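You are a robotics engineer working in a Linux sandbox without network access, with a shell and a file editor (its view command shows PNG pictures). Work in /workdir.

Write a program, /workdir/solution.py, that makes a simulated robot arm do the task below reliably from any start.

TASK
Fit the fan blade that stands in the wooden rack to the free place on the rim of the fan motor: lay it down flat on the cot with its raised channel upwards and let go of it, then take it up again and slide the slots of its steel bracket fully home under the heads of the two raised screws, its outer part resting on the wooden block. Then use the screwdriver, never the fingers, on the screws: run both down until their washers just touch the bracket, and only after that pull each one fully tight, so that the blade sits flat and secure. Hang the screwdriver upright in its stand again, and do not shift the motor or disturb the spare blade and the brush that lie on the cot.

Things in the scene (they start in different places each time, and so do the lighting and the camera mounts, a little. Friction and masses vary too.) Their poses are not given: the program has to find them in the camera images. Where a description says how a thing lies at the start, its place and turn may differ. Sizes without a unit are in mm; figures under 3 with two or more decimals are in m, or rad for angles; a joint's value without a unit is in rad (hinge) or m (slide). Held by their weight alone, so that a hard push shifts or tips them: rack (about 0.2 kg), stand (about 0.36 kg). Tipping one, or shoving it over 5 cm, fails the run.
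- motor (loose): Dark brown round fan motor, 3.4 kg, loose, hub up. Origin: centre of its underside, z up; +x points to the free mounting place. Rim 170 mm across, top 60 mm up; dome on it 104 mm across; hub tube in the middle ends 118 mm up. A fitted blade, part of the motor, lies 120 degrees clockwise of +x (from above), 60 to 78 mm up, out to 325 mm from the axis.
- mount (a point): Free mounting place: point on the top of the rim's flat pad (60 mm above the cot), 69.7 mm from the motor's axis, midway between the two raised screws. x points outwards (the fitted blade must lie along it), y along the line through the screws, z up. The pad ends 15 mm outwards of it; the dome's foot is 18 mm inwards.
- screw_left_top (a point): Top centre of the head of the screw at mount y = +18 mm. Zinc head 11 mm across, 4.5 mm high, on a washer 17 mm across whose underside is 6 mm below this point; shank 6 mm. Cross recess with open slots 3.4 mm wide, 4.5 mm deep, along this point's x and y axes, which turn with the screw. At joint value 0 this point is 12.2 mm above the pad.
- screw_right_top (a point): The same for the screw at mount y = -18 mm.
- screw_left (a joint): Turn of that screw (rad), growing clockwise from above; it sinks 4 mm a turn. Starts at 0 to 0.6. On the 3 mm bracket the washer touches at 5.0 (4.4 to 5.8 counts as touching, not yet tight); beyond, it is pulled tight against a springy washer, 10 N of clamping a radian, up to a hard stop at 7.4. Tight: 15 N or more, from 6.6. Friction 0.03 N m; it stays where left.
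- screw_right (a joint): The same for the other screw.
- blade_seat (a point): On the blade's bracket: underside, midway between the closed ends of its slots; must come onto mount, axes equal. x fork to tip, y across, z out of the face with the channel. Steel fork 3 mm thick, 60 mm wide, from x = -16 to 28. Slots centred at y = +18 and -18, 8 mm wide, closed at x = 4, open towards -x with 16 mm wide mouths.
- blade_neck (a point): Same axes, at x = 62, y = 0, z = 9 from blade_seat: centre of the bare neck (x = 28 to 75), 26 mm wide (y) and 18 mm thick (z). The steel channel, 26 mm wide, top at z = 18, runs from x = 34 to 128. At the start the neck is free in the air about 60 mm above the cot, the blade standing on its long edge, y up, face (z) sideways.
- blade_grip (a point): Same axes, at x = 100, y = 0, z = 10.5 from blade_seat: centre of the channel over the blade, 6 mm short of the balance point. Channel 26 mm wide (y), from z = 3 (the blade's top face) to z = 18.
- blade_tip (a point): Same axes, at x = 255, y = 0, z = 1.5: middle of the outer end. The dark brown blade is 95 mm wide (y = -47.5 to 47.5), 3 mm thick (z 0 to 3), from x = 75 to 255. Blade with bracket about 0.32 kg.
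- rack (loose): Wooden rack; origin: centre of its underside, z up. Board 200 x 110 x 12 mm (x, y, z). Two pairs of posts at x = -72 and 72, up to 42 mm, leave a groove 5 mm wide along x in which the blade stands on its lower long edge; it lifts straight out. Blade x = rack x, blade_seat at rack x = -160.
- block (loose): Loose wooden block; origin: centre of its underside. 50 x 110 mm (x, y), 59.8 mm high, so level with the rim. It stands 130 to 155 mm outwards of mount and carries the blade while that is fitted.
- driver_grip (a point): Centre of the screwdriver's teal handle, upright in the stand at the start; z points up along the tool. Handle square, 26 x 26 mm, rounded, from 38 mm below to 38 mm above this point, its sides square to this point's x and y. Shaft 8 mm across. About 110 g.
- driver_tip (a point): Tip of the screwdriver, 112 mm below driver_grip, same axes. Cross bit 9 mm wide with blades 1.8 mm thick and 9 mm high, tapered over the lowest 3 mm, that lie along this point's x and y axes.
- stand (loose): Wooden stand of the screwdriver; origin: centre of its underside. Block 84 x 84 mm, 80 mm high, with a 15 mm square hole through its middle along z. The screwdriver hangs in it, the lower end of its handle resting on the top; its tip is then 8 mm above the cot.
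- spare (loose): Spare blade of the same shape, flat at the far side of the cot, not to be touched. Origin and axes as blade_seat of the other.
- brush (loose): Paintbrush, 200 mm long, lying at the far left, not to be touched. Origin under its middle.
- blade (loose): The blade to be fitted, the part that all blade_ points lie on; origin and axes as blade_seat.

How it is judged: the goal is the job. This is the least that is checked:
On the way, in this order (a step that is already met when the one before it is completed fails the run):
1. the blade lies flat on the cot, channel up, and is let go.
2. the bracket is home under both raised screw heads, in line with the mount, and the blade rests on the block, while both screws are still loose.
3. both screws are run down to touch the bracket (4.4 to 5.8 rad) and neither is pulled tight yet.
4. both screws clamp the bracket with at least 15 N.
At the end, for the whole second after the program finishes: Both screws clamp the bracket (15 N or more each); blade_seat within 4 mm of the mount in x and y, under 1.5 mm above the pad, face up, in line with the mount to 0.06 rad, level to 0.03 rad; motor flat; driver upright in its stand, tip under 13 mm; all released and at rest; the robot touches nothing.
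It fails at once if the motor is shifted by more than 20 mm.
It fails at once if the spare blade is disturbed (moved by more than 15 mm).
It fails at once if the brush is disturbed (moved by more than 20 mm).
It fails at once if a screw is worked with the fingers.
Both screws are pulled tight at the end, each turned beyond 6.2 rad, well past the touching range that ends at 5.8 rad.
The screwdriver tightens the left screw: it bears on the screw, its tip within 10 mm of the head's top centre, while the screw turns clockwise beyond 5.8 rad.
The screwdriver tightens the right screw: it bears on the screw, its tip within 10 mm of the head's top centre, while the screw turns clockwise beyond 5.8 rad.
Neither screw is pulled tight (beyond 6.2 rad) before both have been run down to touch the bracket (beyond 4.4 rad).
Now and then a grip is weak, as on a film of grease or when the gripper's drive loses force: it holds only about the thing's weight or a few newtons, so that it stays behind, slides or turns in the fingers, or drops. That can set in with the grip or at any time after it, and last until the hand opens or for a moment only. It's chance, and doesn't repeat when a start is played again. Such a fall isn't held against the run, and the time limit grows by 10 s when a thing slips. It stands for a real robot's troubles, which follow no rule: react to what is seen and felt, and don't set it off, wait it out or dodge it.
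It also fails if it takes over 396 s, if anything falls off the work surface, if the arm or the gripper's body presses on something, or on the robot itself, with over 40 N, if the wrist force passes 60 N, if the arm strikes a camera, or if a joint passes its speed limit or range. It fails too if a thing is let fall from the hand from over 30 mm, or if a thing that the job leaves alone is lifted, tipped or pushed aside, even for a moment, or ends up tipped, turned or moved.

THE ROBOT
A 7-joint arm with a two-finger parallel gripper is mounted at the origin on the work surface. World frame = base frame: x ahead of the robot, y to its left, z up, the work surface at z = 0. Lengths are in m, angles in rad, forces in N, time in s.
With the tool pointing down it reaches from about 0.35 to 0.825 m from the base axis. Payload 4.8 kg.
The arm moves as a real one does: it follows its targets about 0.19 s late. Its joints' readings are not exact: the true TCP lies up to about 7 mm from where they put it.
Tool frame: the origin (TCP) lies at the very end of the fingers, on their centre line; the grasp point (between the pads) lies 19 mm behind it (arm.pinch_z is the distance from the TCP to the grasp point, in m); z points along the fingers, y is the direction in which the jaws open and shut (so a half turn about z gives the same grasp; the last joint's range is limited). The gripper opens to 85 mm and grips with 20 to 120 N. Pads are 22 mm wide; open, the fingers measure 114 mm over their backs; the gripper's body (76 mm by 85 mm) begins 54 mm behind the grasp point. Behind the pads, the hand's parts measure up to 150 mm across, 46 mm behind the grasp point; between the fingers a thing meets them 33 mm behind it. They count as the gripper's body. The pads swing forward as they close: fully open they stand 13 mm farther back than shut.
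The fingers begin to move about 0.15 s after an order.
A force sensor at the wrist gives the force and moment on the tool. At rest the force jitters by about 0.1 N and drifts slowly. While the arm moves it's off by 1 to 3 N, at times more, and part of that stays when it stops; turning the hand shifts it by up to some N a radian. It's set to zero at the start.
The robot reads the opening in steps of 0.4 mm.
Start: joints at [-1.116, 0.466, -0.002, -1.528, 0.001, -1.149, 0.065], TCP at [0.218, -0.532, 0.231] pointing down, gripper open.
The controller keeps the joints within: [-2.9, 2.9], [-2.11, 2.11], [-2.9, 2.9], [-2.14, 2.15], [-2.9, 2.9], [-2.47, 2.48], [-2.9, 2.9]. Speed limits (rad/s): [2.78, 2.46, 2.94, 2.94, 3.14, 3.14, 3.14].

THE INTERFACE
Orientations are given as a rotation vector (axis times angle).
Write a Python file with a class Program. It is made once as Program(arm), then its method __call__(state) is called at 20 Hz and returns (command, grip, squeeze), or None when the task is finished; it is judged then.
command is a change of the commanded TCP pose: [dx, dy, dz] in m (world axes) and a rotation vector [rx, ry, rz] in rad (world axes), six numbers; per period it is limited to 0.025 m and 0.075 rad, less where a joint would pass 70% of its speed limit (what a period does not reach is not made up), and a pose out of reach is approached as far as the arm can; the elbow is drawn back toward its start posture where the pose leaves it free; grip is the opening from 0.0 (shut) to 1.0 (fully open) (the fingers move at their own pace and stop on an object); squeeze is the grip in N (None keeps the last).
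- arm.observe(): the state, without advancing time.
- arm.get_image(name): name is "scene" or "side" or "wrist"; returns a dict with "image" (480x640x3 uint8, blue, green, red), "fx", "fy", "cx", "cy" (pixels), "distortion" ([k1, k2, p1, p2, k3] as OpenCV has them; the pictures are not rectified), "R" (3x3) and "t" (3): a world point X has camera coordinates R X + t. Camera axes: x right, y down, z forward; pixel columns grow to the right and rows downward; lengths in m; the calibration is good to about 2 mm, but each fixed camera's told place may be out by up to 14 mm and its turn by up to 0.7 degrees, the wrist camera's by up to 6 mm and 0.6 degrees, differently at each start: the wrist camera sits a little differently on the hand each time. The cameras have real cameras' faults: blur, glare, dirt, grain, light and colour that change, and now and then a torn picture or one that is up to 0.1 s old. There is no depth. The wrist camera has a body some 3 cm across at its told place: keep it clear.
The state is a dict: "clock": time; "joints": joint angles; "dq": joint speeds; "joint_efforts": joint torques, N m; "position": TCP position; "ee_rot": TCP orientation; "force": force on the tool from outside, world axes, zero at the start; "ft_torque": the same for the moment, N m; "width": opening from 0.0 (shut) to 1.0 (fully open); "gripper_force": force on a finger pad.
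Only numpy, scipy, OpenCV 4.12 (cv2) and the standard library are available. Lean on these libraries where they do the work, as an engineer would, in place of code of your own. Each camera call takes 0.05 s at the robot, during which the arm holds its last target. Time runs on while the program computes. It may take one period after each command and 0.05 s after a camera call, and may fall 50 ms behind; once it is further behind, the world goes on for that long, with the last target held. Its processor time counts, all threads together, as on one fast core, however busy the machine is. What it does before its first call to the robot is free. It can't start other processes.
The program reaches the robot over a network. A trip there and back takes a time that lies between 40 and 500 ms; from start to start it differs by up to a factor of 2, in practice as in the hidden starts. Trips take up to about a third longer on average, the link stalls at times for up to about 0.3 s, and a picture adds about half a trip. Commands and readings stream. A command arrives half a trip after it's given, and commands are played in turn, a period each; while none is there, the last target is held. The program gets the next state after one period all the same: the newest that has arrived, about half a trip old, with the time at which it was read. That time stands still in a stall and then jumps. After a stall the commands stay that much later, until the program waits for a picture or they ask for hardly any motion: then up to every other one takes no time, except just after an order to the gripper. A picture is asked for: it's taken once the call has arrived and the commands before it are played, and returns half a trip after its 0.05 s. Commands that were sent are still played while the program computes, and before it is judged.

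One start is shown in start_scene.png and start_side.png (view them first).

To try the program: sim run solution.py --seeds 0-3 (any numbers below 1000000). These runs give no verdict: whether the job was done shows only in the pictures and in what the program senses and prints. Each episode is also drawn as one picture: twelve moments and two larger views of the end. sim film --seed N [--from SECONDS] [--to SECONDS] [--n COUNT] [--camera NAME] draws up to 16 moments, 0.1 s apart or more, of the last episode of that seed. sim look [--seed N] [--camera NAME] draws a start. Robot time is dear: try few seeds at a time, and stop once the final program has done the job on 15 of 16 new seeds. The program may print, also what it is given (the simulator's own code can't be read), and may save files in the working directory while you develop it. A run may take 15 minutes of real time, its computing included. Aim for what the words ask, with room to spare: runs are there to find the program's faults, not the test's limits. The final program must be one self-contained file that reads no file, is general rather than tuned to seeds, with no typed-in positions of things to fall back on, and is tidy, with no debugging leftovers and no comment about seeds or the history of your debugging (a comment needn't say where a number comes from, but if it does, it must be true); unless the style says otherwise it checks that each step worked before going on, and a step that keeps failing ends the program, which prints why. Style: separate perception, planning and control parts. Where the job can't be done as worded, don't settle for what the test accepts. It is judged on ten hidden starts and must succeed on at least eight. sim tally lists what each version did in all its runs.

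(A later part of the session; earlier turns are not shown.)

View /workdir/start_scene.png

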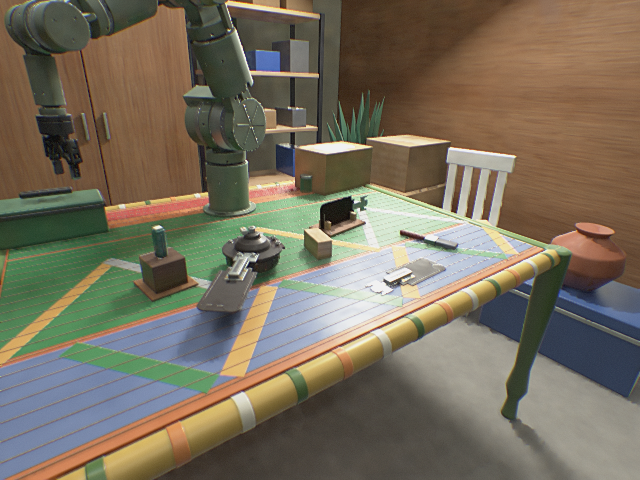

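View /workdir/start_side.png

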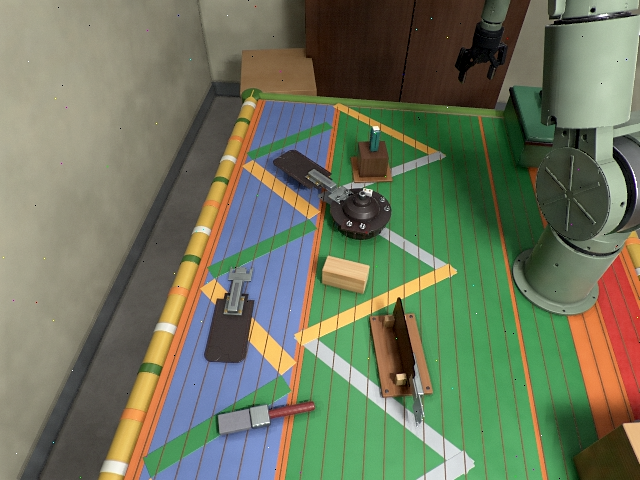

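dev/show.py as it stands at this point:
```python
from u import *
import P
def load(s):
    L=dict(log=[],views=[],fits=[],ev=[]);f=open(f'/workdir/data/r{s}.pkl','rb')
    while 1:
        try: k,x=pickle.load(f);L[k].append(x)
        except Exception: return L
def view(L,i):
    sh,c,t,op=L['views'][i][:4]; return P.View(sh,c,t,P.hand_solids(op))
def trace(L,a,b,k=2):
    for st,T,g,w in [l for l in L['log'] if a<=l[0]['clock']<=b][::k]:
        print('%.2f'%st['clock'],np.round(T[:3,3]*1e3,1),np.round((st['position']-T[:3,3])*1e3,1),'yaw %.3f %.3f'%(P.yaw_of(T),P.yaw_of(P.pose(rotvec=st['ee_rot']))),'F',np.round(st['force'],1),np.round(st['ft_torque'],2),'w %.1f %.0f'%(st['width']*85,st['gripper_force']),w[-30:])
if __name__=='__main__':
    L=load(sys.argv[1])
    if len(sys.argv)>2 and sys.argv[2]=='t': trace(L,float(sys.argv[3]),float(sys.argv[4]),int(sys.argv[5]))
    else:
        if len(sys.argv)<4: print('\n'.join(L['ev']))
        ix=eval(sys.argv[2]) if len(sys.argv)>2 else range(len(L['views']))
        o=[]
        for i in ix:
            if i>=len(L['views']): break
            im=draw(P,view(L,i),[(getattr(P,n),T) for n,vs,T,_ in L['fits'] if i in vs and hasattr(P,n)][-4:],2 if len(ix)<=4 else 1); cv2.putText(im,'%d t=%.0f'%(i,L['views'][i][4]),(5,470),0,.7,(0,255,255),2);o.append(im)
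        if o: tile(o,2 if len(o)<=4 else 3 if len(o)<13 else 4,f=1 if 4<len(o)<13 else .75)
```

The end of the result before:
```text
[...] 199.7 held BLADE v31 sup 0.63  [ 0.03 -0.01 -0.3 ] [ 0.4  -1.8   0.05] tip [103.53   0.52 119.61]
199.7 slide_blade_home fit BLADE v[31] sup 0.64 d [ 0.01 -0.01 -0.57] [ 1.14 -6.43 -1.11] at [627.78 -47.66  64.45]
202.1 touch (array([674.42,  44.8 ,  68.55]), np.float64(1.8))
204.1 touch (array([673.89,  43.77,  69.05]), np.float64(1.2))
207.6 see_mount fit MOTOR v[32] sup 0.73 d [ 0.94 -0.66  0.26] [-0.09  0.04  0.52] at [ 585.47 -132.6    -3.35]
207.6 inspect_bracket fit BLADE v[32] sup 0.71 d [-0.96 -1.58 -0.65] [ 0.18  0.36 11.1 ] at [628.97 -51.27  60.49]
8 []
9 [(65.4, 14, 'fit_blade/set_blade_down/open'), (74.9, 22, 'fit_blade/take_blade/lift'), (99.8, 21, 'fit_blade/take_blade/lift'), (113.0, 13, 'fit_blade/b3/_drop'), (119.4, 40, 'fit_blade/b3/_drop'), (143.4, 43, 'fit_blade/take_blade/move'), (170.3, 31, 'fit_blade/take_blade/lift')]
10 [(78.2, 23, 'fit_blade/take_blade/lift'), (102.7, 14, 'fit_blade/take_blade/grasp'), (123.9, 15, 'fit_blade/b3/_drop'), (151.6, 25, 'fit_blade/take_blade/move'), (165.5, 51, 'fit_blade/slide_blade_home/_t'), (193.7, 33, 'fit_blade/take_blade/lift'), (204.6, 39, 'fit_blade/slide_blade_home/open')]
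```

```bash
cd /workdir/dev; for s in 8 9 10; do cp ../data/r$s.pkl ../data/ri$s.pkl; done; python3 show.py i10 t 160 166.2 2 | cut -c1-125; echo; python3 show.py i10 t 191.8 194.2 2| cut -c1-125; echo; python3 show.py i9 t 142.2 144.6 2| cut -c1-125; python3 show.py i10 '[7,14,22,24,25,32]' q;  cp ../pics/a.png ../pics/b.png; python3 show.py i9 '[7,14,22,23,27,28]' q
```

View /workdir/pics/b.png

View /workdir/pics/a.png

```text
160.04 [674.2  45.1  69.3] [ 0.4 -0.6  3.4] yaw -2.037 -2.037 F [-0.  -0.1 -2.4] [0.01 0.01 0.  ] w 23.7 69 ade/slide_blade_h
160.10 [674.2  45.1  68.4] [ 0.5 -0.6  4.3] yaw -2.038 -2.037 F [ 0.1  0.  -2.4] [ 0.01  0.01 -0.01] w 23.7 69 ade/slide_blad
160.23 [674.1  45.1  67.9] [ 0.5 -0.6  4.9] yaw -2.038 -2.037 F [-0.1 -0.1 -2.3] [0.03 0.02 0.01] w 23.7 69 ade/slide_blade_h
160.34 [674.1  45.1  67.7] [ 0.6 -0.6  5. ] yaw -2.038 -2.037 F [-0.2 -0.  -2.3] [ 0.01  0.05 -0.01] w 23.7 69 ade/slide_blad
160.44 [674.1  45.1  67.7] [ 1.2 -0.5  5. ] yaw -2.038 -2.037 F [-0.1  0.  -2.4] [ 0.01  0.02 -0.01] w 23.7 69 ade_home/move/
160.53 [674.1  45.1  67.7] [ 1.3 -0.4  4.9] yaw -2.038 -2.037 F [ 0.2 -0.  -2.3] [ 0.01 -0.01  0.01] w 23.7 69 ade_home/move/
160.64 [674.1  45.1  67.7] [ 0.8 -0.4  4.3] yaw -2.038 -2.037 F [-0.2  0.  -2.5] [0.01 0.03 0.01] w 23.7 69 ade_home/move/set
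160.73 [674.1  45.1  67.7] [ 1.  -0.7  4.2] yaw -2.038 -2.037 F [ 0.  -0.2 -2.5] [0.04 0.03 0.01] w 23.7 69 ade_home/move/set
160.84 [674.1  45.1  67.7] [ 1.3 -1.   4.1] yaw -2.038 -2.037 F [ 0.1 -0.2 -2.4] [ 0.02  0.02 -0.02] w 23.7 69 ade_home/move/
160.93 [674.1  45.1  67.7] [ 1.2 -1.   3.3] yaw -2.038 -2.037 F [-0.  -0.3 -2.6] [ 0.02  0.03 -0.  ] w 23.7 69 ade_home/move/
161.04 [674.1  45.1  67.7] [ 0.5 -0.7  1.7] yaw -2.038 -2.038 F [ 0.1  0.1 -2.4] [ 0.04  0.02 -0.  ] w 23.7 69 ade_home/move/
161.14 [674.1  45.1  67.7] [ 0.1 -0.6  0.8] yaw -2.038 -2.038 F [ 0.2 -0.3 -2.7] [ 0.01  0.02 -0.02] w 23.7 69 ade_home/move/
161.20 [674.1  45.1  67.7] [ 0.  -0.7  0.5] yaw -2.038 -2.038 F [ 0.3  0.  -2.7] [0.02 0.03 0.  ] w 23.7 69 ade_home/move/set
161.27 [674.1  45.1  67.7] [ 0.  -0.6  0.5] yaw -2.038 -2.038 F [ 0.5 -0.3 -2.6] [ 0.01 -0.   -0.01] w 23.7 69 ade_home/move/
161.45 [674.1  45.1  67.6] [ 0.  -0.6  0.5] yaw -2.038 -2.038 F [ 0.4  0.  -2.4] [ 0.01  0.   -0.02] w 23.7 69 slide_blade_ho
161.54 [674.1  45.1  67.5] [ 0.  -0.6  0.7] yaw -2.038 -2.038 F [ 0.4 -0.  -2.4] [ 0.01  0.02 -0.01] w 23.7 69 slide_blade_ho
161.60 [674.1  45.1  67.4] [ 0.  -0.6  0.8] yaw -2.038 -2.038 F [ 0.4 -0.1 -2.5] [0.02 0.01 0.  ] w 23.7 69 slide_blade_home/
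161.70 [674.1  45.1  67.3] [ 0.  -0.6  0.8] yaw -2.038 -2.038 F [ 0.3 -0.1 -2.7] [ 0.01  0.01 -0.01] w 23.7 69 slide_blade_ho
161.81 [674.1  45.1  67.2] [ 0.  -0.6  1. ] yaw -2.038 -2.038 F [ 0.5 -0.3 -2.5] [ 0.02 -0.    0.01] w 23.7 69 slide_blade_ho
161.88 [674.1  45.1  67.1] [ 0.  -0.6  1.1] yaw -2.038 -2.038 F [ 0.2  0.3 -2.7] [0.01 0.01 0.01] w 23.7 69 slide_blade_home/
162.04 [674.1  45.1  67. ] [ 0.  -0.7  1.2] yaw -2.038 -2.038 F [ 0.4 -0.1 -2.4] [0.01 0.02 0.  ] w 23.7 69 slide_blade_home/
162.14 [674.1  45.1  66.9] [ 0.  -0.6  1.3] yaw -2.038 -2.038 F [ 0.4 -0.2 -2.7] [ 0.02  0.02 -0.01] w 23.7 69 slide_blade_ho
162.23 [674.1  45.1  66.8] [ 0.  -0.6  1.4] yaw -2.038 -2.038 F [ 0.3 -0.4 -2.7] [0.01 0.02 0.  ] w 23.7 69 slide_blade_home/
162.32 [674.1  45.1  66.7] [ 0.2 -0.6  1.4] yaw -2.038 -2.038 F [ 0.4  0.2 -2.5] [0.01 0.01 0.  ] w 23.7 69 slide_blade_home/
162.37 [674.1  45.1  66.6] [ 0.5 -0.6  1.5] yaw -2.038 -2.038 F [ 0.4 -0.1 -2.7] [ 0.03  0.   -0.  ] w 23.7 69 slide_blade_ho
162.54 [674.1  45.1  66.5] [ 0.5 -0.6  1.7] yaw -2.038 -2.038 F [ 0.1 -0.3 -2.8] [ 0.01  0.01 -0.  ] w 23.7 69 slide_blade_ho
162.62 [674.1  45.1  66.4] [ 0.1 -0.6  1.5] yaw -2.038 -2.038 F [ 0.3 -0.  -2.5] [ 0.01  0.01 -0.02] w 23.7 69 slide_blade_ho
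162.71 [674.1  45.1  66.3] [-0.4 -0.6  1.4] yaw -2.038 -2.038 F [ 0.  -0.1 -2.5] [-0.01  0.02 -0.  ] w 23.7 69 slide_blade_ho
162.83 [674.1  45.1  66.2] [-0.4 -0.6  1.5] yaw -2.038 -2.038 F [ 0.2  0.3 -2.5] [ 0.02  0.01 -0.03] w 23.7 69 slide_blade_ho
162.93 [674.1  45.1  66.1] [-0.4 -0.6  1.6] yaw -2.038 -2.038 F [ 0.3  0.  -2.5] [ 0.01 -0.   -0.02] w 23.7 69 slide_blade_ho
163.01 [674.1  45.1  66. ] [-0.5 -0.7  1.4] yaw -2.038 -2.038 F [ 0.  -0.1 -2.9] [-0.    0.08 -0.01] w 23.7 69 slide_blade_ho
163.14 [674.1  45.1  67.2] [-0.2 -0.6 -0.1] yaw -2.038 -2.038 F [-2.9  1.  17.6] [ 0.23  0.63 -0.02] w 23.7 71 ade/slide_blad
163.22 [674.1  45.1  67.4] [-0.2 -0.6 -0.3] yaw -2.038 -2.038 F [-2.8  1.  17.4] [ 0.22  0.63 -0.01] w 23.7 71 ade/slide_blad
163.31 [674.1  45.1  67.6] [-0.2 -0.6 -0.5] yaw -2.038 -2.038 F [-2.9  1.1 17.4] [ 0.22  0.62 -0.01] w 23.7 71 ade/slide_blad
163.44 [674.1  45.1  67.6] [-0.2 -0.6 -0.5] yaw -2.038 -2.038 F [-2.9  1.1 17.5] [ 0.22  0.62 -0.01] w 23.7 71 ade_home/move/
163.53 [674.1  45.1  67.6] [-0.2 -0.6 -0.5] yaw -2.038 -2.038 F [-2.8  1.2 17.5] [ 0.21  0.62 -0.01] w 23.7 71 ade_home/move/
163.59 [674.1  45.1  67.6] [-0.2 -0.6 -0.5] yaw -2.038 -2.038 F [-3.   1.3 17.4] [ 0.22  0.6  -0.01] w 23.7 71 ade_home/move/
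163.73 [674.1  45.1  67.6] [-0.2 -0.6 -0.5] yaw -2.038 -2.038 F [-3.   0.9 17.6] [ 0.21  0.62 -0.02] w 23.7 71 ade_home/move/
163.83 [674.1  45.1  67.6] [-0.2 -0.6 -0.5] yaw -2.038 -2.038 F [-2.9  1.2 17.7] [0.22 0.62 0.  ] w 23.7 71 ade_home/move/set
163.94 [674.1  45.1  67.6] [-0.2 -0.6 -0.5] yaw -2.038 -2.038 F [-3.   1.4 17.6] [ 0.23  0.62 -0.02] w 23.7 71 ade_home/move/
164.03 [674.1  45.1  67.6] [-0.2 -0.6 -0.5] yaw -2.038 -2.038 F [-2.9  1.1 17.5] [ 0.23  0.62 -0.02] w 23.7 71 ade_home/move/
164.12 [674.1  45.1  67.6] [-0.2 -0.6 -0.5] yaw -2.038 -2.038 F [-3.1  1.2 17.7] [ 0.22  0.61 -0.02] w 23.7 71 ade_home/move/
164.23 [674.1  45.1  67.6] [-0.2 -0.6 -0.5] yaw -2.038 -2.038 F [-3.1  0.8 17.5] [ 0.22  0.61 -0.  ] w 23.7 71 ade_home/move/
164.33 [673.9  44.6  67.6] [ 0.1 -0.1 -0.5] yaw -2.038 -2.038 F [-3.   1.2 17.4] [ 0.22  0.61 -0.02] w 23.7 71 slide_blade_ho
164.37 [673.6  44.   67.6] [ 0.3  0.5 -0.5] yaw -2.038 -2.038 F [-2.8  1.1 17.5] [ 0.23  0.61 -0.01] w 23.7 71 slide_blade_ho
164.54 [673.3  43.5  67.6] [ 0.6  1.  -0.5] yaw -2.038 -2.038 F [-3.   1.2 17.6] [ 0.21  0.62 -0.01] w 23.7 71 slide_blade_ho
164.63 [673.1  43.   67.6] [ 0.9  1.5 -0.5] yaw -2.038 -2.038 F [-3.   1.2 17.5] [ 0.23  0.62 -0.01] w 23.7 71 slide_blade_ho
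164.73 [672.8  42.4  67.6] [ 1.2  2.1 -0.5] yaw -2.038 -2.038 F [-2.8  1.2 17.5] [ 0.22  0.62 -0.01] w 23.7 71 slide_blade_ho
164.82 [672.5  41.9  67.6] [ 1.4  2.6 -0.5] yaw -2.038 -2.038 F [-2.7  1.2 17.4] [ 0.22  0.62 -0.02] w 23.7 71 slide_blade_ho
164.88 [672.2  41.4  67.6] [ 1.7  3.1 -0.5] yaw -2.038 -2.038 F [-3.2  1.2 17.7] [ 0.22  0.62 -0.02] w 23.7 71 slide_blade_ho
164.99 [672.   40.8  67.6] [ 2.   3.7 -0.5] yaw -2.038 -2.038 F [-3.   1.1 17.4] [ 0.21  0.62 -0.01] w 23.7 71 slide_blade_ho
165.14 [671.7  40.3  67.6] [ 2.2  4.2 -0.5] yaw -2.038 -2.038 F [-3.   1.1 17.6] [ 0.21  0.63 -0.02] w 23.7 71 slide_blade_ho
165.20 [671.4  39.8  67.6] [ 2.5  4.7 -0.5] yaw -2.038 -2.038 F [-3.   1.  17.6] [ 0.24  0.62 -0.01] w 23.7 71 slide_blade_ho
165.32 [671.2  39.2  67.6] [ 2.8  5.3 -0.6] yaw -2.038 -2.037 F [-1.2  2.2 33.2] [ 0.4   0.35 -0.06] w 23.7 73 slide_blade_ho
165.43 [670.9  38.7  67.6] [ 3.   5.8 -0.6] yaw -2.038 -2.037 F [-2.   2.4 41.2] [ 0.45  0.5  -0.11] w 23.7 74 slide_blade_ho
165.54 [670.6  38.1  67.6] [ 3.3  6.4 -0.7] yaw -2.038 -2.036 F [-2.6  2.7 50.9] [ 0.49  0.59 -0.14] w 23.7 75 slide_blade_ho
165.64 [673.8  44.5  67.6] [ 0.1 -0.  -0.7] yaw -2.038 -2.035 F [-0.7  7.2 44.5] [ 1.39  0.28 -0.16] w 23.7 75 e_home/_t/touc
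165.74 [673.8  44.5  67.6] [ 0.1 -0.2 -0.6] yaw -2.038 -2.035 F [ 0.9 10.7 42.2] [ 2.01 -0.02 -0.16] w 23.7 74 /open/_await_f
165.79 [673.8  44.5  67.6] [ 0.  -0.4 -0.6] yaw -2.038 -2.034 F [ 1.6 10.9 42. ] [ 2.04 -0.15 -0.12] w 23.7 74 /open/_await_f
165.93 [673.8  44.5  67.6] [-0.1 -1.  -0.6] yaw -2.038 -2.034 F [ 3.1 10.7 41.9] [ 2.02 -0.36 -0.08] w 23.7 74 /open/_await_f
166.03 [673.8  44.5  67.6] [-0.2 -1.5 -0.6] yaw -2.038 -2.033 F [ 3.4 10.5 41.4] [ 2.   -0.53 -0.05] w 23.7 74 /open/_await_f
166.13 [673.8  44.5  67.6] [-0.3 -1.7 -0.6] yaw -2.038 -2.033 F [ 4.   8.6 39.2] [ 1.6  -0.6  -0.03] w 23.7 74 /open/_await_f

191.82 [673.1  42.7  66.1] [ 0.3 -0.4  1. ] yaw -2.038 -2.038 F [-0.   0.   0.1] [0.   0.04 0.  ] w 43.8 0 grasp/_await_finge
191.93 [673.1  42.7  66.1] [ 0.2 -0.4  1. ] yaw -2.038 -2.038 F [ 0.2  0.1 -0. ] [ 0.03  0.04 -0.01] w 40.6 0 grasp/_await_fi
192.02 [673.1  42.7  66.1] [ 0.2 -0.4  0.8] yaw -2.038 -2.038 F [-0.1  0.1 -0. ] [0.01 0.04 0.  ] w 26.9 0 grasp/_await_finge
192.12 [673.1  42.7  66.1] [ 0.3 -0.4  0.9] yaw -2.038 -2.038 F [-1.  -0.   1.4] [ 0.03  0.33 -0.01] w 25.2 22 grasp/_await_f
192.23 [673.1  42.7  66.1] [ 0.5 -0.4  1. ] yaw -2.038 -2.038 F [-0.3 -0.1  0.1] [0.05 0.28 0.01] w 25.2 21 grasp/_await_fing
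192.32 [673.2  43.   66.1] [ 0.3 -0.6  0.8] yaw -2.038 -2.038 F [2.3 1.5 8.7] [ 0.28 -0.35  0.04] w 25.2 22 fit_blade/take_bl
192.43 [673.7  44.   66.4] [-0.2 -1.6  0.6] yaw -2.038 -2.038 F [1.3 0.4 2.7] [ 0.09 -0.11 -0.01] w 25.2 22 fit_blade/take_bl
192.52 [674.5  45.5  66.8] [-1.1 -3.2  0.2] yaw -2.038 -2.038 F [1.8 0.7 4.7] [ 0.16 -0.21 -0.01] w 25.2 22 fit_blade/take_bl
192.62 [675.   46.5  67. ] [-1.7 -4.2 -0. ] yaw -2.038 -2.038 F [0.8 0.7 6. ] [ 0.17 -0.02 -0.01] w 25.2 22 fit_blade/take_bl
192.72 [675.1  46.8  67.1] [-1.8 -4.5 -0.1] yaw -2.038 -2.038 F [0.5 0.7 6.9] [ 0.18  0.04 -0.02] w 25.2 22 fit_blade/take_bl
192.82 [675.1  46.8  67.1] [-1.8 -4.4 -0.1] yaw -2.038 -2.038 F [0.5 0.5 6.8] [ 0.14  0.   -0.01] w 25.2 23 ke_blade/move/set
192.93 [675.1  46.8  67.1] [-1.7 -4.4 -0.1] yaw -2.038 -2.038 F [-1.8 -0.8  7.7] [-0.12  0.49 -0.03] w 25.2 26 ke_blade/move/
193.03 [675.1  46.8  67.1] [-1.6 -4.3 -0.1] yaw -2.038 -2.039 F [-1.6 -1.8  8.9] [-0.31  0.43 -0.01] w 25.2 30 ke_blade/move/
193.12 [675.1  46.8  67.1] [-1.5 -4.  -0.1] yaw -2.038 -2.039 F [-1.4 -2.8 11.6] [-0.52  0.42  0.  ] w 24.8 33 ke_blade/move/
193.22 [675.1  46.8  67.1] [-1.3 -3.8 -0.1] yaw -2.038 -2.040 F [-1.9 -3.2 14.5] [-0.62  0.49 -0.01] w 24.8 37 ke_blade/move/
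193.28 [675.1  46.8  67.1] [-1.3 -3.7 -0.1] yaw -2.038 -2.040 F [-2.3 -4.  16.7] [-0.72  0.52 -0.02] w 24.8 39 ke_blade/move/
193.43 [675.1  46.8  67.1] [-1.1 -3.5 -0. ] yaw -2.038 -2.040 F [-3.6 -4.3 21.8] [-0.85  0.75 -0.02] w 24.4 47 ke_blade/move/
193.53 [675.1  46.8  67.1] [-1.1 -3.4 -0. ] yaw -2.038 -2.040 F [-4.6 -4.7 25.4] [-0.95  0.87 -0.05] w 24.4 52 ke_blade/move/
193.61 [675.1  46.8  67.1] [-1.  -3.3 -0.1] yaw -2.038 -2.040 F [-5.3 -4.9 27.5] [-0.94  0.96 -0.06] w 24.1 59 lade/take_blad
193.70 [675.1  46.8  67.8] [-0.9 -3.3 -0.8] yaw -2.038 -2.040 F [-7.6 -5.3 32.1] [-1.05  1.35 -0.09] w 24.1 66 lade/take_blad
193.82 [675.1  46.8  69.8] [-0.8 -2.8 -2.6] yaw -2.038 -2.039 F [-0.6 -5.1 18.7] [-0.94  0.19 -0.05] w 23.7 68 lade/take_blad
193.93 [675.1  46.8  72.4] [-0.7 -2.5 -5.2] yaw -2.038 -2.039 F [-1.7 -5.1 21.5] [-1.04  0.36 -0.1 ] w 23.7 68 lade/take_blad
194.02 [675.1  46.8  74.3] [-0.7 -2.4 -7.2] yaw -2.038 -2.039 F [-2.  -5.3 22.5] [-1.05  0.44 -0.09] w 23.7 68 lade/take_blad
194.08 [675.1  46.8  75. ] [-0.7 -2.4 -7.9] yaw -2.038 -2.039 F [-2.2 -5.3 23.6] [-1.08  0.47 -0.09] w 23.7 69 lade/take_blad
194.20 [675.1  46.8  75.1] [-0.6 -2.2 -7.9] yaw -2.038 -2.038 F [-2.2 -5.5 24.8] [-1.13  0.48 -0.1 ] w 23.7 69 ade/lift/move/

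142.22 [509.3  63.7  66. ] [-0.  -0.5  0.4] yaw -1.576 -1.576 F [-0.4 -0.1 -0.5] [-0.    0.04  0.  ] w 43.8 0 grasp/_await_fi
142.30 [509.3  63.7  66. ] [-0.1 -0.5  0.3] yaw -1.576 -1.576 F [-0.5 -0.2 -0.4] [ 0.01  0.05 -0.  ] w 43.8 0 grasp/_await_fi
142.41 [509.3  63.7  66. ] [-0.2 -0.5  0.1] yaw -1.576 -1.576 F [-0.3 -0.1 -0.4] [ 0.    0.04 -0.01] w 43.8 0 grasp/_await_fi
142.53 [509.3  63.7  66. ] [-0.2 -0.5  0. ] yaw -1.576 -1.576 F [-0.3 -0.5 -0.5] [ 0.01  0.05 -0.  ] w 38.1 0 grasp/_await_fi
142.62 [509.3  63.7  66. ] [-0.2 -0.5 -0. ] yaw -1.576 -1.576 F [-3.1  2.3 22.4] [ 0.51  0.5  -0.  ] w 25.5 24 grasp/_await_f
142.72 [509.3  63.7  66. ] [-0.1 -0.6 -0. ] yaw -1.576 -1.576 F [-5.   1.7 22.2] [ 0.36  0.9  -0.  ] w 25.5 24 grasp/_await_f
142.82 [509.3  63.7  66. ] [-0.  -0.6 -0. ] yaw -1.576 -1.576 F [-5.6  1.7 24.6] [0.4  0.96 0.01] w 25.5 24 fit_blade/take_bl
142.88 [509.3  63.9  66. ] [ 0.  -0.8 -0.1] yaw -1.576 -1.576 F [-6.1  1.7 26.9] [ 0.37  1.06 -0.  ] w 25.5 24 fit_blade/take
142.98 [509.3  64.8  66. ] [ 0.1 -1.7 -0.1] yaw -1.576 -1.576 F [-6.7  2.1 30.2] [ 0.4   1.14 -0.  ] w 25.5 24 fit_blade/take
143.12 [509.3  66.3  66.1] [ 0.2 -3.2 -0.2] yaw -1.576 -1.576 F [-7.6  2.3 34.8] [0.43 1.28 0.01] w 25.5 25 fit_blade/take_bl
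143.21 [509.3  68.2  66.2] [ 0.2 -5.1 -0.3] yaw -1.576 -1.576 F [-8.4  2.6 37.7] [0.45 1.37 0.  ] w 25.5 25 fit_blade/take_bl
143.30 [509.3  70.2  66.2] [ 0.3 -7.1 -0.4] yaw -1.576 -1.576 F [-9.   2.3 40.6] [ 0.43  1.48 -0.  ] w 25.5 26 fit_blade/take
143.38 [509.3  72.2  66.3] [ 0.3 -9.1 -0.5] yaw -1.576 -1.576 F [-9.8  1.2 41.9] [ 0.23  1.57 -0.02] w 25.5 26 fit_blade/take
143.52 [509.3  74.1  66.4] [  0.4 -11.1  -0.5] yaw -1.576 -1.577 F [-7.9 -1.5 32.3] [-0.28  1.32  0.01] w 25.2 30 fit_blade/t
143.61 [508.9  62.8  69.9] [ 1.   0.2 -3.9] yaw -1.578 -1.579 F [-6.8 -2.5 30.2] [-0.5   1.17  0.05] w 25.2 34 recover_blade/
143.72 [508.9  62.8  69.9] [ 1.   0.3 -3.9] yaw -1.578 -1.582 F [-6.4 -4.3 32.4] [-0.85  1.04  0.14] w 24.8 39 recover_blade/
143.81 [508.9  62.8  69.9] [ 1.1  0.8 -3.8] yaw -1.578 -1.583 F [-0.8 -6.8 26.2] [-1.24 -0.03  0.08] w 24.8 43 recover_blade/
143.92 [508.9  62.8  69.9] [ 0.9  2.5 -3.8] yaw -1.578 -1.584 F [ 0.1 -6.9 26.4] [-1.22 -0.13 -0.02] w 24.4 49 recover_blade/
144.00 [508.9  62.8  69.9] [ 0.9  3.1 -3.7] yaw -1.578 -1.584 F [-0.5 -3.2 15.1] [-0.54  0.05 -0.01] w 24.4 55 recover_blade/
144.11 [508.9  62.8  69.9] [ 1.5  2.2 -2.7] yaw -1.578 -1.581 F [-0.4 -0.1 -3.3] [0.03 0.08 0.  ] w 24.1 64 recover_blade/set
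144.20 [508.9  62.8  69.9] [ 1.3  0.9 -1.5] yaw -1.578 -1.581 F [-0.6 -0.5 -3.4] [ 0.01  0.11 -0.01] w 23.7 69 recover_blade/
144.32 [508.9  62.8  69.9] [ 0.8 -0.3 -0.2] yaw -1.578 -1.579 F [-0.4 -0.6 -4.3] [0.1  0.04 0.03] w 23.7 69 recover_blade/set
144.43 [508.9  62.8  69.9] [ 0.2 -0.2  0.3] yaw -1.578 -1.579 F [-0.7 -1.  -5. ] [0.13 0.06 0.02] w 23.7 69 recover_blade/set
144.48 [508.9  62.8  69.9] [0.1 0.  0.4] yaw -1.578 -1.579 F [-0.4 -1.  -5.2] [0.14 0.04 0.02] w 23.7 69 recover_blade/settle
144.58 [508.9  62.8  69.9] [-0.   0.1  0.3] yaw -1.578 -1.579 F [-0.1 -0.3 -4.9] [0.24 0.03 0.02] w 23.7 69 recover_blade/set
```

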